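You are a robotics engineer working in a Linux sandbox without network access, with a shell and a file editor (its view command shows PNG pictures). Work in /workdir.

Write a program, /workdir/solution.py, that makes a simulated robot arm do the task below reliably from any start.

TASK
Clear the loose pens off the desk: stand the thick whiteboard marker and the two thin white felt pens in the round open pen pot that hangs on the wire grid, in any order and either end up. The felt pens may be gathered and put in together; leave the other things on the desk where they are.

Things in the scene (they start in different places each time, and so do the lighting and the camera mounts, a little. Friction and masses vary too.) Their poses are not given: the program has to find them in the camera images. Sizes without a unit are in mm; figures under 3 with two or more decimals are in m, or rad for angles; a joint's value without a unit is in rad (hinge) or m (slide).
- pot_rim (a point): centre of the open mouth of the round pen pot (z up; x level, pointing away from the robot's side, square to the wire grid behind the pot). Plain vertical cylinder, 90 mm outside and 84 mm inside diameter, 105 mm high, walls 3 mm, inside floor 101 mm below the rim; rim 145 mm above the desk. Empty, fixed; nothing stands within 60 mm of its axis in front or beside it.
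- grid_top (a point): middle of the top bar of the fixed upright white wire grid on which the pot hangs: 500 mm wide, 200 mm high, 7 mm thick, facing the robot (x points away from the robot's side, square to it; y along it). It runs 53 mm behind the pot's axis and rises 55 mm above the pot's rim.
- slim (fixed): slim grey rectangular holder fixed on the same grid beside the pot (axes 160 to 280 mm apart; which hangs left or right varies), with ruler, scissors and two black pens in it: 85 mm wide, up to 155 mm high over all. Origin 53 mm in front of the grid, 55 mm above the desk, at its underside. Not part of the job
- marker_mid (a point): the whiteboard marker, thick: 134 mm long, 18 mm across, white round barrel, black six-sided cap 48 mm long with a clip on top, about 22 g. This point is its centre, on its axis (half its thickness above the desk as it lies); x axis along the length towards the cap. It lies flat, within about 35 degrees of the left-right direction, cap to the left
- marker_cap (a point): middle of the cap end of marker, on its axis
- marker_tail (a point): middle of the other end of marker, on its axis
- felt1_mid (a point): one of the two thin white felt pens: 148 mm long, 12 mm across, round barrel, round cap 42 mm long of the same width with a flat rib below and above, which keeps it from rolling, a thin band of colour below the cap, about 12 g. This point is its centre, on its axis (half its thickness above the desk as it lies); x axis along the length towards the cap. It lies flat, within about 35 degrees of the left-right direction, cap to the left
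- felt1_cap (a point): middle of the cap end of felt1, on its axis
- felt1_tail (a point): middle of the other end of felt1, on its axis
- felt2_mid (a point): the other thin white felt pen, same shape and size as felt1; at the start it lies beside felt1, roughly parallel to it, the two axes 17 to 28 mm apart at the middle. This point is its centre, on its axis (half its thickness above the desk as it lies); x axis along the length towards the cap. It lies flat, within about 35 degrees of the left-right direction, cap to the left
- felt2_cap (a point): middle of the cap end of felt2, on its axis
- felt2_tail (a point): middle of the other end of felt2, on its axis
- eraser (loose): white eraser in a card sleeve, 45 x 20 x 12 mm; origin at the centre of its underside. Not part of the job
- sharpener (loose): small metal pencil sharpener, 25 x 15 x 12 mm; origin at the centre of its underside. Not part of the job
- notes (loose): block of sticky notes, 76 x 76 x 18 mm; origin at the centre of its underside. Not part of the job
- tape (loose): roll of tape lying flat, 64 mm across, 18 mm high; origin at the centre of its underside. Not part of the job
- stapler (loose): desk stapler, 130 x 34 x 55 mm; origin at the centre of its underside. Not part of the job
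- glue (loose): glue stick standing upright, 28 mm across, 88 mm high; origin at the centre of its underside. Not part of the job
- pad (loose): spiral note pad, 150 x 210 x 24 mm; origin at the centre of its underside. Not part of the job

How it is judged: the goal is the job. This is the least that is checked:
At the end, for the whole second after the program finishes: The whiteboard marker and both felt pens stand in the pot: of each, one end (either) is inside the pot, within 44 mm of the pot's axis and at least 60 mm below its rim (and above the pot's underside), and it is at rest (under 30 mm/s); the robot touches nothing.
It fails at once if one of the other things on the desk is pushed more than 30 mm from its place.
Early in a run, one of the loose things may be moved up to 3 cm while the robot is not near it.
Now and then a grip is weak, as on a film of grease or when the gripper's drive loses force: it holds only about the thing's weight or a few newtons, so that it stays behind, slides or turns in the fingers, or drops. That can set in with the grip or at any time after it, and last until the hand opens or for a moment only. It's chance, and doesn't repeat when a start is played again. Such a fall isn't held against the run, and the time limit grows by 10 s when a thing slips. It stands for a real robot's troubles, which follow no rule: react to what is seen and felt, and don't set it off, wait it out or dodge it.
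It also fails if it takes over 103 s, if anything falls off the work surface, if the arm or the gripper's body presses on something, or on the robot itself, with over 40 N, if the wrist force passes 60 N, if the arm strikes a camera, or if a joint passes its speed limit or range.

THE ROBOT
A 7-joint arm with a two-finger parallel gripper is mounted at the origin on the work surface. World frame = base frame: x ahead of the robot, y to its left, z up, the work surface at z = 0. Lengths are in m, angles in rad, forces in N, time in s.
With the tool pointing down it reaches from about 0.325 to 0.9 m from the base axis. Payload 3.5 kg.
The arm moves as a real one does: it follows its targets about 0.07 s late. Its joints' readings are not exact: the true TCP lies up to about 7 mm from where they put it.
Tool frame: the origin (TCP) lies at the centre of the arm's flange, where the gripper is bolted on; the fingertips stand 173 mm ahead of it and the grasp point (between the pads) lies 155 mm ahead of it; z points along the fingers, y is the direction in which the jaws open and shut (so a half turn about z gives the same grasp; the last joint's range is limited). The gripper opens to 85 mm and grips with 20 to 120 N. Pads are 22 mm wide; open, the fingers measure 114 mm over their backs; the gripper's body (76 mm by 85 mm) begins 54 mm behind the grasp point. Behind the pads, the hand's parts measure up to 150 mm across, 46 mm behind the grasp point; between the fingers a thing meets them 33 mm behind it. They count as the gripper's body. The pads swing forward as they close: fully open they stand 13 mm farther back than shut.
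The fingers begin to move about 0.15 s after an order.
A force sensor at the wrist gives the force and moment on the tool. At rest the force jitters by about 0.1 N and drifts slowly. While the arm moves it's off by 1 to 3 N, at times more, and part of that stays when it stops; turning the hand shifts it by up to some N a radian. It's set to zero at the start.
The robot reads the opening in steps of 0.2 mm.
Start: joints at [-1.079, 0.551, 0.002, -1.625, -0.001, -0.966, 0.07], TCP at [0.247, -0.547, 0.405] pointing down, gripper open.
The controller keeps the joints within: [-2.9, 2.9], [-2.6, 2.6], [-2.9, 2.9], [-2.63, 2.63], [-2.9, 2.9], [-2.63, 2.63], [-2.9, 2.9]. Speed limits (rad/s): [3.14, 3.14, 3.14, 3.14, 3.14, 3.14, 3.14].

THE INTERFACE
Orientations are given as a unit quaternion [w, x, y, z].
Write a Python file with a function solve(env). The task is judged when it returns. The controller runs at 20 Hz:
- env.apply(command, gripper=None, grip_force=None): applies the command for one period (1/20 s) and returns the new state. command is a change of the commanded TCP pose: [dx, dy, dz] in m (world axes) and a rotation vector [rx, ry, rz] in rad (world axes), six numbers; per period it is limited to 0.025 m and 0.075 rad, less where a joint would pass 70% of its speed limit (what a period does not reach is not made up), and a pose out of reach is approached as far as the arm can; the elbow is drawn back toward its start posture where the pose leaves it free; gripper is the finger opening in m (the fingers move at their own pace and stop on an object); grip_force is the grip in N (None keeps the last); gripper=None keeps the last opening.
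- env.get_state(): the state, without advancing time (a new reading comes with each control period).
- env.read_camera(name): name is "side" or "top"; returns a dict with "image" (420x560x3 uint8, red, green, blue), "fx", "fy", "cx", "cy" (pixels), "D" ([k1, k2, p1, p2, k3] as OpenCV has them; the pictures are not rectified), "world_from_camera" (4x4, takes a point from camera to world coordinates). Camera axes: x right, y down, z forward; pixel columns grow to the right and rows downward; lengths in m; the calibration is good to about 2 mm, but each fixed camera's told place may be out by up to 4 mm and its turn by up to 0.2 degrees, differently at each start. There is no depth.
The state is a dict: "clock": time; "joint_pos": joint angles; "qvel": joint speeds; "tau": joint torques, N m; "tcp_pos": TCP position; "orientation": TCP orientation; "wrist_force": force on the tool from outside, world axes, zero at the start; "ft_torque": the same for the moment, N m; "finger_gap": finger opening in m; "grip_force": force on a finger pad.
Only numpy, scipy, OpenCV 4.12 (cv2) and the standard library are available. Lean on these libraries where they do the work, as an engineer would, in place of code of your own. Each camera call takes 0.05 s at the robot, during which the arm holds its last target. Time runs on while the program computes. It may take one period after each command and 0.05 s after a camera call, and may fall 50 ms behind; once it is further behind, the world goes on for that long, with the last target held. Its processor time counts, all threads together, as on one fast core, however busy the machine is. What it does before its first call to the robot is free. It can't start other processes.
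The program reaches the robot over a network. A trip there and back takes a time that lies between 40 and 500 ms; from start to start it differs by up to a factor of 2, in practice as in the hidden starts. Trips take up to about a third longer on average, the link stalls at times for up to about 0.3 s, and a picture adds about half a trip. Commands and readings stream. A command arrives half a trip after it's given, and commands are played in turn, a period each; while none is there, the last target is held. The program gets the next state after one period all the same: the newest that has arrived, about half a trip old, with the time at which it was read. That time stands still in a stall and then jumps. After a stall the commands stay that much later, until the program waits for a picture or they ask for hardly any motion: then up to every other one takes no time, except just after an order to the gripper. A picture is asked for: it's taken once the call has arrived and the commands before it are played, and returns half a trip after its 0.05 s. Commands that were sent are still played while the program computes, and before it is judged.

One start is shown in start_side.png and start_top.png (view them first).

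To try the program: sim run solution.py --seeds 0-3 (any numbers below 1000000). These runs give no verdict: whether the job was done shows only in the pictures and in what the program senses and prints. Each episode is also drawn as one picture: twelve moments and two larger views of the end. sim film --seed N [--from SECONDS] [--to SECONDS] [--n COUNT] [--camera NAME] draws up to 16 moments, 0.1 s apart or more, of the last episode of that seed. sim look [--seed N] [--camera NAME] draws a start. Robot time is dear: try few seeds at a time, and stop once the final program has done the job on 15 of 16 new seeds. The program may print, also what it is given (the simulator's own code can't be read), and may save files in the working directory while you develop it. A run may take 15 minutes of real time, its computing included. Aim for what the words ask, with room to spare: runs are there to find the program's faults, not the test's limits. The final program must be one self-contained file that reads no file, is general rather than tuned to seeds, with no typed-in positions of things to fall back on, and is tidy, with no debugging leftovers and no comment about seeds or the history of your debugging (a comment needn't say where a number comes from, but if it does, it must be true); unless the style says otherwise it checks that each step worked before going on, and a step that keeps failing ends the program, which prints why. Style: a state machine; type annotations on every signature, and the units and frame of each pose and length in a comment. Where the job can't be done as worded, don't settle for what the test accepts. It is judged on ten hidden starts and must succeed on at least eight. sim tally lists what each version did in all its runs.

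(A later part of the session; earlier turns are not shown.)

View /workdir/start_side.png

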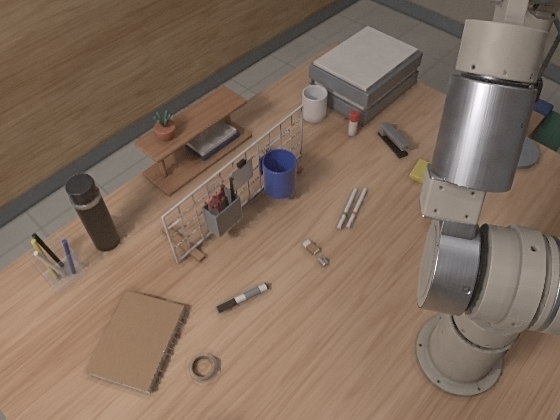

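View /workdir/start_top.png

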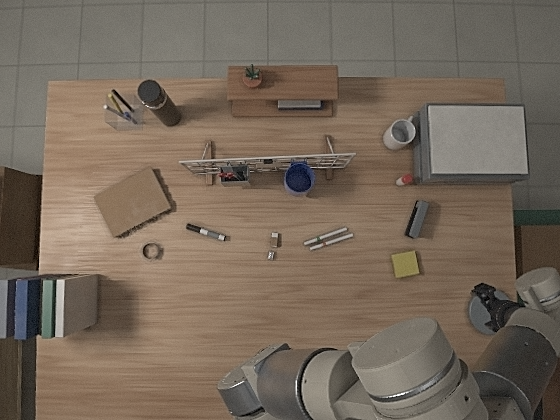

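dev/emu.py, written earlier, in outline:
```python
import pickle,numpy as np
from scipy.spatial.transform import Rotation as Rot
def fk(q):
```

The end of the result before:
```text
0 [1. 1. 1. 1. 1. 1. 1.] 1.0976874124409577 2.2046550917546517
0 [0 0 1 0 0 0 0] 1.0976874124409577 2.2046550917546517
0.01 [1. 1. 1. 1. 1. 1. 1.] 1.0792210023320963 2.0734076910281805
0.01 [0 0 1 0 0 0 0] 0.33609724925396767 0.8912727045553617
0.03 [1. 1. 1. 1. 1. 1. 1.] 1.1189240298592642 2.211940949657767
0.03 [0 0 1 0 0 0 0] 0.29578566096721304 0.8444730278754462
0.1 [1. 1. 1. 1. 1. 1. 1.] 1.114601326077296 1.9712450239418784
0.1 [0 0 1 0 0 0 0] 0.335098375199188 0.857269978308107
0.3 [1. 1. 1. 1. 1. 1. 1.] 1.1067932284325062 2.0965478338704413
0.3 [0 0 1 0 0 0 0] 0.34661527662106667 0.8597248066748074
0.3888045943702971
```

```bash
cd /workdir; cat > dev/t2.py <<'E'
from emu import *
log,_=pickle.load(open('/workdir/data/probe1.pkl','rb'))
S=[s for c,g,s in log]
A=[];b=[];T=[]
for s,t in zip(S[::2],S[2::2]):
    dt=t['clock']-s['clock']
    if not .08<dt<.12: continue
    q=(s['joint_pos']+t['joint_pos'])/2; n=np.linalg.svd(fk(q)[2])[2][-1]; n*=np.sign(n[2])
    A.append(n*(Q0-q)); b.append(n@(t['joint_pos']-s['joint_pos'])/dt); T.append((s['clock'],q,n))
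A=np.array(A);b=np.array(b)
x=np.linalg.lstsq(A,b,rcond=None)[0];print(x.round(3),b.std(),(A@x-b).std())
for i in range(0,len(b),7): print(round(T[i][0],1),T[i][1].round(2),T[i][2].round(2),b[i].round(3),(A@x)[i].round(3))
E
python3 dev/t2.py | head -70
```

```text
[-0.007  0.634  0.57   0.305  0.571  0.424 -0.028] 0.052602727452334054 0.012749043228813697
0.9 [-1.08  0.55  0.   -1.62  0.   -0.97  0.07] [-0.43 -0.17  0.66 -0.21 -0.42  0.04  0.37] -0.0 -0.0
2.0 [-1.04  0.54  0.06 -1.68 -0.05 -0.97 -0.1 ] [-0.45 -0.16  0.66 -0.22 -0.4   0.03  0.37] -0.036 -0.038
2.7 [-0.9   0.54  0.13 -1.77 -0.16 -0.97 -0.35] [-0.46 -0.14  0.66 -0.21 -0.37 -0.01  0.37] -0.099 -0.096
3.4 [-0.64  0.56  0.15 -1.89 -0.35 -0.91 -0.55] [-0.47 -0.13  0.65 -0.21 -0.37 -0.07  0.39] -0.155 -0.153
4.1 [-0.35  0.6   0.1  -2.   -0.56 -0.8  -0.66] [-0.46 -0.13  0.62 -0.2  -0.41 -0.13  0.41] -0.198 -0.184
5.0 [-0.09  0.65 -0.03 -2.06 -0.68 -0.67 -0.72] [-0.43 -0.16  0.56 -0.18 -0.47 -0.17  0.44] -0.18 -0.179
6.4 [-0.03  0.68 -0.11 -2.03 -0.62 -0.63 -0.78] [-0.39 -0.17  0.52 -0.18 -0.52 -0.15  0.47] -0.143 -0.151
7.2 [ 0.04  0.87 -0.23 -2.02 -0.6  -0.45 -0.74] [-0.28 -0.15  0.35 -0.16 -0.65 -0.1   0.57] -0.165 -0.158
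8.1 [ 0.09  0.95 -0.29 -2.   -0.51 -0.38 -0.8 ] [-0.21 -0.14  0.27 -0.15 -0.69 -0.05  0.6 ] -0.152 -0.141
8.8 [ 0.11  0.97 -0.32 -1.98 -0.45 -0.37 -0.86] [-0.2  -0.14  0.26 -0.15 -0.69 -0.03  0.61] -0.126 -0.119
9.5 [ 0.13  0.99 -0.34 -1.97 -0.39 -0.37 -0.91] [-0.19 -0.14  0.25 -0.15 -0.69 -0.01  0.62] -0.108 -0.098
10.4 [ 0.14  1.   -0.36 -1.96 -0.33 -0.36 -0.96] [-0.17 -0.14  0.24 -0.15 -0.7   0.    0.62] -0.082 -0.077
11.5 [ 0.16  1.02 -0.38 -1.94 -0.27 -0.36 -1.  ] [-0.16 -0.14  0.24 -0.15 -0.7   0.02  0.62] -0.061 -0.057
12.4 [ 0.16  1.03 -0.39 -1.94 -0.24 -0.36 -1.03] [-0.16 -0.13  0.23 -0.15 -0.7   0.03  0.63] -0.047 -0.044
13.1 [ 0.17  1.04 -0.4  -1.93 -0.22 -0.35 -1.05] [-0.15 -0.13  0.23 -0.15 -0.7   0.03  0.63] -0.038 -0.036
14.0 [ 0.17  1.03 -0.4  -1.93 -0.2  -0.37 -1.07] [-0.16 -0.14  0.24 -0.15 -0.7   0.03  0.62] -0.024 -0.025
14.9 [ 0.18  1.03 -0.41 -1.92 -0.19 -0.37 -1.08] [-0.16 -0.14  0.24 -0.15 -0.69  0.04  0.62] -0.019 -0.019
15.7 [ 0.18  0.98 -0.42 -1.93 -0.18 -0.41 -1.11] [-0.18 -0.16  0.28 -0.16 -0.68  0.03  0.61] 0.005 -0.004
16.6 [ 0.19  0.77 -0.43 -1.9  -0.22 -0.63 -1.15] [-0.27 -0.22  0.43 -0.17 -0.61 -0.02  0.54] 0.039 0.032
18.1 [ 0.11  0.71 -0.36 -1.9  -0.19 -0.64 -1.19] [-0.3  -0.21  0.47 -0.18 -0.58 -0.01  0.52] 0.029 0.021
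18.9 [-0.21  0.55 -0.1  -1.91  0.07 -0.68 -1.44] [-0.39 -0.17  0.57 -0.2  -0.49  0.07  0.46] 0.02 0.006
19.6 [-0.67  0.48  0.19 -1.97  0.58 -0.74 -1.91] [-0.47 -0.12  0.67 -0.2  -0.34  0.2   0.35] -0.016 -0.028
20.2 [-0.98  0.57  0.35 -2.06  1.06 -0.84 -2.41] [-0.5  -0.07  0.72 -0.18 -0.21  0.34  0.22] -0.073 -0.073
21.1 [-1.07  0.7   0.38 -2.12  1.28 -0.95 -2.69] [-0.49 -0.03  0.72 -0.17 -0.14  0.42  0.13] -0.029 -0.085
22.5 [-1.05  0.67  0.36 -2.11  1.28 -0.98 -2.65] [-0.5  -0.04  0.72 -0.17 -0.14  0.41  0.12] -0.048 -0.077
23.2 [-1.01  0.51  0.33 -2.05  1.24 -1.06 -2.45] [-0.53 -0.07  0.74 -0.17 -0.12  0.34  0.11] -0.073 -0.074
24.1 [-0.89  0.58  0.35 -1.88  1.25 -1.01 -2.31] [-0.5  -0.06  0.73 -0.17 -0.19  0.36  0.11] -0.02 -0.023
25.6 [-0.87  0.6   0.35 -1.83  1.24 -0.99 -2.28] [-0.49 -0.06  0.73 -0.18 -0.21  0.36  0.12] -0.008 -0.009
26.3 [-0.87  0.64  0.35 -1.84  1.26 -0.97 -2.33] [-0.49 -0.05  0.72 -0.17 -0.22  0.38  0.12] -0.007 -0.001
27.2 [-0.87  0.74  0.36 -1.85  1.29 -0.93 -2.45] [-0.47 -0.04  0.71 -0.17 -0.24  0.42  0.12] 0.011 0.012
27.9 [-0.88  0.81  0.36 -1.85  1.3  -0.91 -2.52] [-0.46 -0.02  0.7  -0.17 -0.26  0.44  0.12] 0.011 0.018
29.4 [-0.89  0.81  0.37 -1.85  1.3  -0.9  -2.52] [-0.46 -0.02  0.7  -0.17 -0.26  0.44  0.12] 0.008 0.015
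30.3 [-0.89  0.81  0.37 -1.86  1.3  -0.9  -2.52] [-0.46 -0.02  0.7  -0.17 -0.26  0.44  0.12] 0.016 0.012
31.0 [-0.94  0.71  0.35 -1.86  1.23 -0.99 -2.43] [-0.47 -0.04  0.71 -0.17 -0.24  0.4   0.14] 0.008 0.009
31.8 [-0.96  0.63  0.32 -1.87  1.16 -1.01 -2.35] [-0.49 -0.07  0.72 -0.18 -0.23  0.36  0.16] 0.007 0.006
32.5 [-0.84  0.45  0.16 -1.92  0.84 -0.92 -2.08] [-0.51 -0.13  0.72 -0.19 -0.24  0.24  0.23] 0.007 0.007
33.3 [-0.53  0.33 -0.09 -2.02  0.29 -0.79 -1.63] [-0.52 -0.18  0.67 -0.19 -0.31  0.09  0.32] 0.007 0.013
34.1 [-0.4   0.34 -0.19 -2.07  0.09 -0.74 -1.45] [-0.5  -0.2   0.64 -0.19 -0.36  0.05  0.36] 0.004 0.013
35.5 [-0.37  0.34 -0.18 -2.08  0.07 -0.73 -1.43] [-0.5  -0.2   0.64 -0.19 -0.36  0.04  0.36] 0.0 0.006
36.2 [-0.13  0.34 -0.18 -2.15 -0.03 -0.67 -1.27] [-0.49 -0.2   0.62 -0.19 -0.38  0.02  0.39] -0.025 -0.018
36.9 [ 0.24  0.41 -0.18 -2.18 -0.17 -0.63 -1.02] [-0.45 -0.19  0.58 -0.19 -0.44 -0.01  0.44] -0.056 -0.046
37.6 [ 0.57  0.54 -0.18 -2.11 -0.28 -0.65 -0.85] [-0.41 -0.19  0.54 -0.19 -0.49 -0.05  0.48] -0.069 -0.061
38.3 [ 0.78  0.67 -0.18 -1.99 -0.36 -0.71 -0.78] [-0.38 -0.19  0.53 -0.19 -0.51 -0.08  0.48] -0.067 -0.066
39.3 [ 0.86  0.73 -0.19 -1.92 -0.39 -0.75 -0.78] [-0.37 -0.2   0.53 -0.19 -0.53 -0.09  0.48] -0.036 -0.059
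41.0 [ 0.89  0.82 -0.23 -1.92 -0.36 -0.66 -0.77] [-0.32 -0.19  0.46 -0.18 -0.58 -0.07  0.52] -0.05 -0.052
41.9 [ 0.91  0.95 -0.26 -1.91 -0.35 -0.53 -0.75] [-0.25 -0.16  0.36 -0.17 -0.65 -0.04  0.57] -0.062 -0.057
42.6 [ 0.91  0.96 -0.27 -1.91 -0.32 -0.53 -0.77] [-0.25 -0.17  0.36 -0.17 -0.65 -0.03  0.58] -0.049 -0.047
43.3 [ 0.92  0.97 -0.28 -1.9  -0.3  -0.52 -0.79] [-0.24 -0.17  0.35 -0.17 -0.65 -0.02  0.58] -0.04 -0.039
44.0 [ 0.93  0.98 -0.29 -1.9  -0.29 -0.52 -0.8 ] [-0.24 -0.17  0.35 -0.17 -0.66 -0.02  0.58] -0.033 -0.032
44.7 [ 0.93  0.99 -0.3  -1.89 -0.27 -0.52 -0.81] [-0.23 -0.17  0.34 -0.17 -0.66 -0.01  0.58] -0.027 -0.027
45.4 [ 0.94  0.99 -0.3  -1.89 -0.26 -0.51 -0.82] [-0.23 -0.17  0.34 -0.17 -0.66 -0.01  0.58] -0.023 -0.022
46.1 [ 0.94  1.   -0.31 -1.89 -0.25 -0.51 -0.83] [-0.22 -0.17  0.34 -0.17 -0.66 -0.    0.58] -0.019 -0.019
46.9 [ 0.94  1.01 -0.31 -1.88 -0.24 -0.5  -0.83] [-0.22 -0.16  0.33 -0.17 -0.66 -0.    0.59] -0.015 -0.016
47.6 [ 0.95  1.01 -0.31 -1.88 -0.24 -0.5  -0.84] [-0.22 -0.16  0.33 -0.17 -0.67  0.    0.59] -0.014 -0.013
48.3 [ 0.95  1.01 -0.32 -1.88 -0.23 -0.5  -0.84] [-0.22 -0.17  0.33 -0.17 -0.66  0.    0.59] -0.01 -0.01
49.0 [ 0.95  1.   -0.32 -1.88 -0.23 -0.51 -0.85] [-0.22 -0.17  0.34 -0.17 -0.66  0.    0.58] -0.006 -0.007
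50.0 [ 0.95  1.   -0.32 -1.88 -0.22 -0.52 -0.85] [-0.22 -0.17  0.34 -0.17 -0.66  0.    0.58] -0.009 -0.005
50.9 [ 0.96  0.77 -0.33 -1.86 -0.24 -0.75 -0.92] [-0.32 -0.23  0.5  -0.18 -0.56 -0.04  0.5 ] 0.024 0.024
52.5 [ 0.89  0.71 -0.3  -1.88 -0.22 -0.75 -0.95] [-0.34 -0.22  0.52 -0.18 -0.54 -0.03  0.49] 0.022 0.016
53.2 [ 0.51  0.56 -0.15 -1.94  0.02 -0.67 -1.21] [-0.39 -0.18  0.55 -0.2  -0.5   0.05  0.47] 0.018 0.009
54.1 [-0.32  0.45  0.15 -2.03  0.67 -0.69 -1.94] [-0.48 -0.13  0.67 -0.2  -0.32  0.21  0.33] 0.007 -0.015
54.8 [-0.81  0.58  0.24 -2.07  1.13 -0.89 -2.48] [-0.5  -0.09  0.72 -0.18 -0.19  0.35  0.18] -0.031 -0.024
55.5 [-0.99  0.7   0.26 -2.09  1.3  -1.02 -2.7 ] [-0.5  -0.06  0.71 -0.17 -0.15  0.42  0.11] -0.009 -0.012
56.9 [-0.99  0.68  0.26 -2.09  1.3  -1.03 -2.68] [-0.5  -0.07  0.71 -0.17 -0.14  0.42  0.11] -0.011 -0.013
58.1 [-0.92  0.53  0.26 -2.    1.27 -1.08 -2.43] [-0.52 -0.09  0.74 -0.17 -0.14  0.35  0.1 ] -0.018 -0.018
58.9 [-0.83  0.58  0.3  -1.88  1.28 -1.01 -2.33] [-0.5  -0.07  0.73 -0.17 -0.19  0.36  0.1 ] -0.0 0.001
60.5 [-0.83  0.59  0.3  -1.88  1.29 -1.   -2.35] [-0.5  -0.07  0.73 -0.17 -0.19  0.37  0.1 ] -0.003 0.003
61.3 [-0.84  0.68  0.31 -1.9   1.32 -0.97 -2.45] [-0.49 -0.06  0.72 -0.17 -0.2   0.4   0.09] 0.007 0.013
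62.0 [-0.85  0.77  0.31 -1.9   1.35 -0.94 -2.55] [-0.47 -0.04  0.71 -0.17 -0.22  0.44  0.09] 0.012 0.022
```

```bash
cd /workdir; cat >> dev/emu.py <<'E'
W=np.array([0,1,1,1,1,1,0.])
def rot(a,b): return (Rot.from_euler('ZY',[a,-b])*Rot.from_euler('x',np.pi)).as_matrix()
V0=np.array([.2476,-.5466,.2315,np.radians(-65.7),0])
def path(ws,q=Q0,v=V0):
    out=[];Q=[]
    for g,T in ws:
        g=np.array(g,float);n=int(T*20)
        for i in range(1,n+1):
            u=v+(g-v)*(1-np.cos(np.pi*i/n))/2;R=rot(u[3],u[4]);q=ik(q,u[:3]-R[:,2]*.173,R,.028,W);Q.append(q)
        v=g;out.append(q)
    Q=np.array(Q);return out,Q
E
cat > dev/t2.py <<'E'
from emu import *
d=np.radians
print('insert')
for y in(-.17,.16):
  for b in (65,55):
    for a in (-40,0,20,30,40,50):
        o,Q=path([([.46,-.2,.1,d(90),d(-25)],4),([.46,-.2,.0,d(90),d(-25)],3),([.46,-.2,.1,d(90),d(-25)],1),([.49,y,.2,d(a),d(b)],3),([.63,y,.29,d(a),d(b)],2),([.63,y,.17,d(a),d(b)],2)])
        print(y,b,a,o[3].round(2),o[5].round(2),'vmax',(np.abs(np.diff(Q,axis=0)).max()*20).round(2))
print('grasp')
for x,y in((.46,-.22),(.46,.26),(.33,0),(.58,0)):
  for b in (-25,-10):
    for a in (-60,-30,0,30,55,90,125,150,180):
        o,Q=path([([x,y,.1,d(a),d(b)],4),([x,y,.0,d(a),d(b)],2),([x,y,.0,d(a),d(b)],3)])
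        print(x,y,b,a,o[1].round(2),o[2].round(2),'vmax',(np.abs(np.diff(Q,axis=0)).max()*20).round(2),np.linalg.norm(fk(o[0])[3]-[0,.58,1.03],axis=1).min().round(2))
E
python3 dev/t2.py
```

```text
insert
-0.17 65 -40 [ 0.61  1.36 -1.25 -2.44  2.9  -1.02 -1.76] [ 0.67  1.61 -1.41 -2.03  2.72 -0.72 -1.24] vmax 6.61
-0.17 65 0 [-0.5   0.96 -0.65 -2.42  2.16 -1.62 -2.9 ] [-0.46  0.86 -0.28 -2.22  2.41 -1.2  -2.9 ] vmax 2.16
-0.17 65 20 [-1.09  0.71  0.09 -2.3   1.7  -1.06 -2.9 ] [-0.81  0.81  0.06 -2.05  1.87 -0.99 -2.85] vmax 1.25
-0.17 65 30 [-1.24  0.69  0.32 -2.22  1.45 -0.94 -2.83] [-0.95  0.8   0.25 -1.95  1.57 -0.9  -2.71] vmax 1.0
-0.17 65 40 [-1.24  0.7   0.38 -2.1   1.21 -0.98 -2.66] [-1.02  0.82  0.38 -1.85  1.28 -0.9  -2.52] vmax 0.88
-0.17 65 50 [-1.21  0.73  0.41 -1.98  1.02 -1.06 -2.54] [-1.04  0.86  0.46 -1.73  1.03 -0.97 -2.37] vmax 0.89
-0.17 55 -40 [ 0.47  0.94 -1.02 -2.38  2.9  -0.74 -2.13] [ 0.61  1.37 -1.29 -1.94  2.43 -0.6  -1.23] vmax 9.6
-0.17 55 0 [-0.69  0.6  -0.25 -2.42  2.13 -1.   -2.9 ] [-0.34  0.75 -0.36 -2.12  2.28 -0.9  -2.66] vmax 2.17
-0.17 55 20 [-1.08  0.55  0.2  -2.29  1.62 -0.8  -2.76] [-0.75  0.69  0.07 -2.01  1.74 -0.76 -2.61] vmax 1.19
-0.17 55 30 [-1.12  0.56  0.28 -2.19  1.37 -0.82 -2.61] [-0.87  0.7   0.25 -1.93  1.43 -0.74 -2.46] vmax 0.95
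-0.17 55 40 [-1.12  0.59  0.32 -2.09  1.15 -0.89 -2.49] [-0.93  0.73  0.35 -1.84  1.16 -0.79 -2.32] vmax 0.81
-0.17 55 50 [-1.11  0.62  0.34 -1.98  0.97 -0.98 -2.42] [-0.95  0.77  0.4  -1.73  0.94 -0.89 -2.22] vmax 0.8
0.16 65 -40 [ 0.69  0.71  0.26 -2.09  1.68  1.32 -0.36] [ 0.83  0.91 -0.23 -1.73  1.73  0.95 -0.59] vmax 7.75
0.16 65 0 [ 1.15  1.24 -1.13 -2.5   2.9  -1.15 -1.98] [ 1.01  1.39 -1.2  -2.16  2.9  -1.01 -1.81] vmax 6.06
0.16 65 20 [ 0.29  0.96 -0.56 -2.62  2.61 -1.65 -2.9 ] [ 0.25  0.89 -0.42 -2.27  2.65 -1.25 -2.82] vmax 3.54
0.16 65 30 [ 0.22  0.98 -0.66 -2.51  2.33 -1.67 -2.9 ] [ 0.04  0.86 -0.29 -2.21  2.39 -1.21 -2.9 ] vmax 2.72
0.16 65 40 [ 0.12  0.95 -0.64 -2.39  2.1  -1.61 -2.9 ] [-0.12  0.83 -0.15 -2.13  2.13 -1.12 -2.9 ] vmax 2.08
0.16 65 50 [-0.15  0.8  -0.31 -2.32  1.86 -1.33 -2.9 ] [-0.27  0.81  0.01 -2.04  1.86 -1.02 -2.83] vmax 1.54
0.16 55 -40 [ 0.9   0.66 -0.16 -2.    1.87  0.91 -0.62] [ 0.69  0.79 -0.13 -1.74  1.82  0.86 -0.77] vmax 1.48
0.16 55 0 [ 1.03  0.88 -0.94 -2.42  2.9  -0.82 -2.27] [ 0.97  1.2  -1.15 -2.05  2.61 -0.8  -1.75] vmax 8.71
0.16 55 20 [ 0.26  0.65 -0.41 -2.54  2.59 -1.08 -2.89] [ 0.41  0.82 -0.58 -2.14  2.48 -0.93 -2.54] vmax 3.81
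0.16 55 30 [ 0.11  0.64 -0.37 -2.47  2.3  -1.07 -2.9 ] [ 0.17  0.75 -0.36 -2.12  2.26 -0.91 -2.66] vmax 2.81
0.16 55 40 [-0.11  0.59 -0.19 -2.41  2.06 -0.97 -2.9 ] [-0.05  0.71 -0.16 -2.06  2.01 -0.84 -2.68] vmax 2.05
0.16 55 50 [-0.42  0.54  0.17 -2.38  1.83 -0.8  -2.9 ] [-0.24  0.7   0.07 -2.    1.72 -0.77 -2.61] vmax 1.49
grasp
0.46 -0.22 -25 -60 [-0.61  0.93  0.16 -1.66  0.12 -0.94  0.47] [-0.61  0.93  0.16 -1.66  0.12 -0.94  0.47] vmax 0.19 0.84
0.46 -0.22 -25 -30 [-0.47  0.96  0.12 -1.62 -0.04 -1.    0.17] [-0.46  0.96  0.1  -1.61 -0.03 -1.01  0.16] vmax 0.23 0.83
0.46 -0.22 -25 0 [-0.32  0.96  0.05 -1.66 -0.19 -0.95 -0.14] [-0.29  0.97  0.01 -1.64 -0.15 -0.95 -0.17] vmax 0.3 0.79
0.46 -0.22 -25 30 [-0.15  0.95 -0.05 -1.78 -0.34 -0.78 -0.42] [-0.11  0.97 -0.12 -1.76 -0.27 -0.77 -0.49] vmax 0.36 0.73
0.46 -0.22 -25 55 [-0.01  0.95 -0.17 -1.92 -0.49 -0.54 -0.63] [ 0.05  0.99 -0.26 -1.88 -0.34 -0.52 -0.77] vmax 0.42 0.69
0.46 -0.22 -25 90 [ 0.23  1.06 -0.49 -2.1  -0.54 -0.03 -1.05] [ 0.25  1.07 -0.49 -2.04 -0.13 -0.08 -1.44] vmax 0.49 0.63
0.46 -0.22 -25 125 [ 0.14  1.03 -0.43 -2.23 -0.05  0.35 -2.17] [ 0.07  0.97 -0.33 -2.2   0.22  0.3  -2.48] vmax 2.17 0.62
0.46 -0.22 -25 150 [-0.16  0.91 -0.19 -2.34 -0.07  0.52 -2.8 ] [-0.21  0.88 -0.13 -2.34  0.02  0.5  -2.9 ] vmax 2.8 0.66
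0.46 -0.22 -25 180 [-0.32  0.94 -0.3  -2.36 -0.71  0.69 -2.9 ] [-0.32  0.94 -0.3  -2.36 -0.71  0.69 -2.9 ] vmax 2.52 0.73
0.46 -0.22 -10 -60 [-0.47  0.84  0.05 -1.86  0.11 -0.59  0.52] [-0.46  0.84  0.05 -1.86  0.12 -0.59  0.51] vmax 0.25 0.76
0.46 -0.22 -10 -30 [-0.4   0.85  0.03 -1.85  0.   -0.62  0.14] [-0.39  0.86  0.01 -1.84  0.03 -0.62  0.12] vmax 0.26 0.75
0.46 -0.22 -10 0 [-0.33  0.86  0.   -1.87 -0.1  -0.58 -0.24] [-0.3   0.87 -0.04 -1.85 -0.05 -0.59 -0.29] vmax 0.28 0.74
0.46 -0.22 -10 30 [-0.25  0.85 -0.04 -1.93 -0.2  -0.49 -0.63] [-0.21  0.87 -0.1  -1.9  -0.1  -0.49 -0.72] vmax 0.3 0.72
0.46 -0.22 -10 55 [-0.2   0.85 -0.09 -1.99 -0.27 -0.37 -0.97] [-0.15  0.88 -0.16 -1.95 -0.12 -0.38 -1.1 ] vmax 0.37 0.7
0.46 -0.22 -10 90 [-0.15  0.85 -0.15 -2.08 -0.32 -0.18 -1.51] [-0.11  0.87 -0.2  -2.03 -0.08 -0.21 -1.73] vmax 0.54 0.69
0.46 -0.22 -10 125 [-0.2   0.83 -0.14 -2.15 -0.3  -0.02 -2.17] [-0.19  0.84 -0.15 -2.11 -0.01 -0.07 -2.45] vmax 0.72 0.69
0.46 -0.22 -10 150 [-0.31  0.8  -0.05 -2.19 -0.29  0.02 -2.67] [-0.31  0.8  -0.04 -2.16 -0.06 -0.02 -2.9 ] vmax 0.85 0.71
0.46 -0.22 -10 180 [-0.49  0.77  0.06 -2.26 -0.68  0.05 -2.9 ] [-0.49  0.77  0.06 -2.26 -0.68  0.05 -2.9 ] vmax 1.03 0.76
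0.46 0.26 -25 -60 [ 0.14  0.84  0.26 -1.88  0.45 -0.58  0.97] [ 0.14  0.84  0.26 -1.88  0.44 -0.57  0.98] vmax 0.54 0.58
0.46 0.26 -25 -30 [ 0.22  0.9   0.24 -1.72  0.22 -0.82  0.75] [ 0.23  0.9   0.22 -1.72  0.23 -0.82  0.74] vmax 0.58 0.59
0.46 0.26 -25 0 [ 0.34  0.94  0.22 -1.62  0.03 -0.98  0.48] [ 0.36  0.95  0.18 -1.6   0.07 -0.99  0.45] vmax 0.63 0.58
0.46 0.26 -25 30 [ 0.47  0.96  0.17 -1.58 -0.13 -1.04  0.17] [ 0.51  0.98  0.11 -1.56 -0.07 -1.04  0.12] vmax 0.69 0.55
0.46 0.26 -25 55 [ 0.6   0.96  0.12 -1.63 -0.25 -0.99 -0.09] [ 0.65  0.98  0.04 -1.6  -0.18 -0.99 -0.16] vmax 0.74 0.52
0.46 0.26 -25 90 [ 0.77  0.94  0.01 -1.79 -0.46 -0.79 -0.41] [ 0.85  0.97 -0.1  -1.74 -0.32 -0.77 -0.52] vmax 0.81 0.46
0.46 0.26 -25 125 [ 0.95  0.93 -0.17 -2.01 -0.77 -0.42 -0.61] [ 1.06  1.   -0.31 -1.94 -0.45 -0.38 -0.89] vmax 0.88 0.43
0.46 0.26 -25 150 [ 0.68  0.84  0.02 -2.26 -1.83 -0.44 -0.1 ] [ 0.52  0.82  0.24 -2.31 -1.8  -0.6  -0.15] vmax 0.92 0.41
0.46 0.26 -25 180 [ 0.09  0.87  0.64 -2.53 -2.23 -0.87 -0.42] [ 0.02  0.9   0.76 -2.56 -2.17 -0.95 -0.47] vmax 1.41 0.51
0.46 0.26 -10 -60 [ 0.41  0.81  0.1  -1.93  0.24 -0.43  1.31] [ 0.41  0.81  0.1  -1.92  0.24 -0.43  1.3 ] vmax 0.71 0.49
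0.46 0.26 -10 -30 [ 0.42  0.83  0.11 -1.87  0.13 -0.55  0.91] [ 0.43  0.83  0.09 -1.86  0.16 -0.55  0.89] vmax 0.71 0.5
0.46 0.26 -10 0 [ 0.46  0.84  0.11 -1.83  0.01 -0.62  0.53] [ 0.49  0.85  0.07 -1.81  0.06 -0.63  0.49] vmax 0.72 0.51
0.46 0.26 -10 30 [ 0.52  0.85  0.09 -1.82 -0.1  -0.64  0.15] [ 0.56  0.87  0.03 -1.8  -0.02 -0.65  0.08] vmax 0.73 0.5
0.46 0.26 -10 55 [ 0.58  0.85  0.07 -1.85 -0.19 -0.62 -0.16] [ 0.63  0.87 -0.01 -1.81 -0.09 -0.62 -0.26] vmax 0.75 0.49
0.46 0.26 -10 90 [ 0.66  0.85  0.02 -1.92 -0.32 -0.51 -0.61] [ 0.73  0.88 -0.08 -1.87 -0.16 -0.51 -0.75] vmax 0.77 0.47
0.46 0.26 -10 125 [ 0.73  0.84 -0.05 -2.02 -0.44 -0.33 -1.07] [ 0.8   0.88 -0.15 -1.96 -0.19 -0.34 -1.3 ] vmax 0.79 0.46
0.46 0.26 -10 150 [ 0.76  0.84 -0.1  -2.08 -0.49 -0.18 -1.45] [ 0.82  0.87 -0.17 -2.01 -0.16 -0.21 -1.76] vmax 0.8 0.46
0.46 0.26 -10 180 [ 0.73  0.83 -0.12 -2.14 -0.48 -0.04 -2.01] [ 0.76  0.84 -0.13 -2.07 -0.1  -0.09 -2.37] vmax 0.8 0.48
0.33 0 -25 -60 [-0.33  0.8   0.15 -2.2   0.46 -0.5   0.4 ] [-0.32  0.8   0.14 -2.19  0.47 -0.5   0.39] vmax 0.31 0.68
0.33 0 -25 -30 [-0.14  0.82  0.09 -2.12  0.21 -0.61  0.26] [-0.12  0.83  0.07 -2.11  0.24 -0.61  0.24] vmax 0.39 0.65
0.33 0 -25 0 [ 0.06  0.84  0.04 -2.11  0.01 -0.63  0.08] [ 0.09  0.85 -0.   -2.09  0.07 -0.64  0.02] vmax 0.48 0.61
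0.33 0 -25 30 [ 0.27  0.86 -0.03 -2.16 -0.18 -0.56 -0.11] [ 0.32  0.88 -0.1  -2.12 -0.08 -0.56 -0.21] vmax 0.58 0.56
0.33 0 -25 55 [ 0.46  0.88 -0.14 -2.24 -0.35 -0.41 -0.25] [ 0.53  0.92 -0.22 -2.2  -0.17 -0.41 -0.43] vmax 0.67 0.51
0.33 0 -25 90 [ 0.81  1.03 -0.44 -2.38 -0.53 -0.   -0.5 ] [ 0.83  1.04 -0.42 -2.32 -0.09 -0.07 -0.92] vmax 0.81 0.45
0.33 0 -25 125 [ 0.21  0.9  -0.09 -2.63 -2.64 -0.71  0.7 ] [ 0.21  0.9  -0.09 -2.63 -2.64 -0.71  0.7 ] vmax 3.13 0.5
0.33 0 -25 150 [-0.04  1.01 -0.05 -2.63 -2.9  -1.08  0.36] [-0.04  1.01 -0.05 -2.63 -2.9  -1.08  0.36] vmax 5.44 0.57
0.33 0 -25 180 [-0.69  1.16  0.34 -2.63 -2.9  -1.35 -0.6 ] [-0.69  1.16  0.34 -2.63 -2.9  -1.35 -0.61] vmax 8.13 0.74
0.33 0 -10 -60 [-0.13  0.73  0.12 -2.35  0.41 -0.18  0.6 ] [-0.13  0.73  0.12 -2.35  0.41 -0.17  0.61] vmax 0.44 0.58
0.33 0 -10 -30 [-0.01  0.75  0.05 -2.31  0.24 -0.24  0.31] [ 0.    0.75  0.03 -2.3   0.28 -0.25  0.27] vmax 0.47 0.57
0.33 0 -10 0 [ 0.11  0.77 -0.01 -2.3   0.09 -0.25  0.02] [ 0.13  0.78 -0.04 -2.28  0.17 -0.26 -0.07] vmax 0.52 0.55
0.33 0 -10 30 [ 0.24  0.79 -0.07 -2.33 -0.04 -0.19 -0.3 ] [ 0.27  0.8  -0.11 -2.3   0.09 -0.21 -0.43] vmax 0.57 0.53
0.33 0 -10 55 [ 0.35  0.81 -0.14 -2.37 -0.14 -0.1  -0.58] [ 0.37  0.82 -0.17 -2.33  0.06 -0.13 -0.78] vmax 0.63 0.51
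0.33 0 -10 90 [ 0.47  0.86 -0.24 -2.44 -0.18  0.09 -1.08] [ 0.46  0.85 -0.22 -2.4   0.1   0.04 -1.36] vmax 0.71 0.48
0.33 0 -10 125 [ 0.48  0.89 -0.25 -2.51 -0.09  0.29 -1.77] [ 0.42  0.84 -0.17 -2.48  0.18  0.23 -2.05] vmax 0.9 0.46
0.33 0 -10 150 [ 0.39  0.87 -0.19 -2.57 -0.04  0.41 -2.3 ] [ 0.3   0.82 -0.08 -2.55  0.19  0.36 -2.55] vmax 1.14 0.46
0.33 0 -10 180 [ 0.22  0.84 -0.09 -2.62 -0.08  0.49 -2.9 ] [ 0.22  0.84 -0.09 -2.62 -0.08  0.49 -2.9 ] vmax 1.29 0.5
0.58 0 -25 -60 [-0.27  0.94  0.24 -1.57  0.2  -0.91  0.8 ] [-0.28  0.94  0.24 -1.58  0.19 -0.91  0.8 ] vmax 0.34 0.76
0.58 0 -25 -30 [-0.17  1.    0.22 -1.45  0.02 -1.09  0.5 ] [-0.16  1.    0.21 -1.45  0.04 -1.09  0.49] vmax 0.37 0.76
0.58 0 -25 0 [-0.04  1.02  0.18 -1.41 -0.12 -1.16  0.16] [-0.02  1.03  0.14 -1.4  -0.1  -1.16  0.14] vmax 0.41 0.73
0.58 0 -25 30 [ 0.1   1.02  0.1  -1.47 -0.26 -1.09 -0.18] [ 0.13  1.03  0.04 -1.45 -0.21 -1.08 -0.22] vmax 0.46 0.69
0.58 0 -25 55 [ 0.22  1.    0.02 -1.59 -0.38 -0.93 -0.44] [ 0.27  1.02 -0.06 -1.56 -0.3  -0.92 -0.51] vmax 0.51 0.65
0.58 0 -25 90 [ 0.38  0.97 -0.13 -1.82 -0.59 -0.57 -0.74] [ 0.45  1.01 -0.24 -1.77 -0.41 -0.55 -0.89] vmax 0.57 0.59
0.58 0 -25 125 [ 0.59  1.06 -0.47 -2.01 -0.71 -0.02 -1.1 ] [ 0.61  1.07 -0.47 -1.94 -0.21 -0.08 -1.58] vmax 0.61 0.54
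0.58 0 -25 150 [-0.35  0.85  0.53 -2.38 -2.17 -0.72 -0.5 ] [-0.43  0.88  0.67 -2.41 -2.11 -0.82 -0.56] vmax 2.71 0.62
0.58 0 -25 180 [-0.77  0.98  0.92 -2.5  -2.29 -0.83 -1.12] [-0.81  1.02  1.02 -2.52 -2.22 -0.91 -1.18] vmax 6.9 0.76
0.58 0 -10 -60 [-0.08  0.87  0.1  -1.72  0.12 -0.64  0.94] [-0.08  0.87  0.1  -1.72  0.12 -0.65  0.94] vmax 0.43 0.67
0.58 0 -10 -30 [-0.05  0.89  0.11 -1.67  0.01 -0.72  0.54] [-0.04  0.9   0.09 -1.67  0.03 -0.73  0.52] vmax 0.43 0.68
0.58 0 -10 0 [ 0.01  0.9   0.09 -1.67 -0.09 -0.75  0.14] [ 0.03  0.91  0.05 -1.65 -0.05 -0.75  0.1 ] vmax 0.44 0.67
0.58 0 -10 30 [ 0.07  0.9   0.06 -1.7  -0.18 -0.71 -0.26] [ 0.11  0.92  0.01 -1.67 -0.11 -0.71 -0.32] vmax 0.45 0.65
0.58 0 -10 55 [ 0.12  0.89  0.03 -1.75 -0.26 -0.63 -0.6 ] [ 0.17  0.92 -0.04 -1.72 -0.16 -0.63 -0.68] vmax 0.46 0.64
0.58 0 -10 90 [ 0.18  0.88 -0.02 -1.85 -0.36 -0.47 -1.08] [ 0.24  0.91 -0.11 -1.8  -0.19 -0.47 -1.23] vmax 0.47 0.62
0.58 0 -10 125 [ 0.19  0.86 -0.06 -1.95 -0.41 -0.28 -1.63] [ 0.26  0.89 -0.14 -1.89 -0.16 -0.29 -1.86] vmax 0.53 0.62
0.58 0 -10 150 [ 0.16  0.84 -0.05 -2.   -0.41 -0.17 -2.09] [ 0.21  0.87 -0.11 -1.94 -0.12 -0.2  -2.36] vmax 0.65 0.63
0.58 0 -10 180 [ 0.04  0.81  0.05 -2.04 -0.39 -0.12 -2.69] [ 0.07  0.82  0.02 -2.   -0.17 -0.15 -2.9 ] vmax 0.8 0.66
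```

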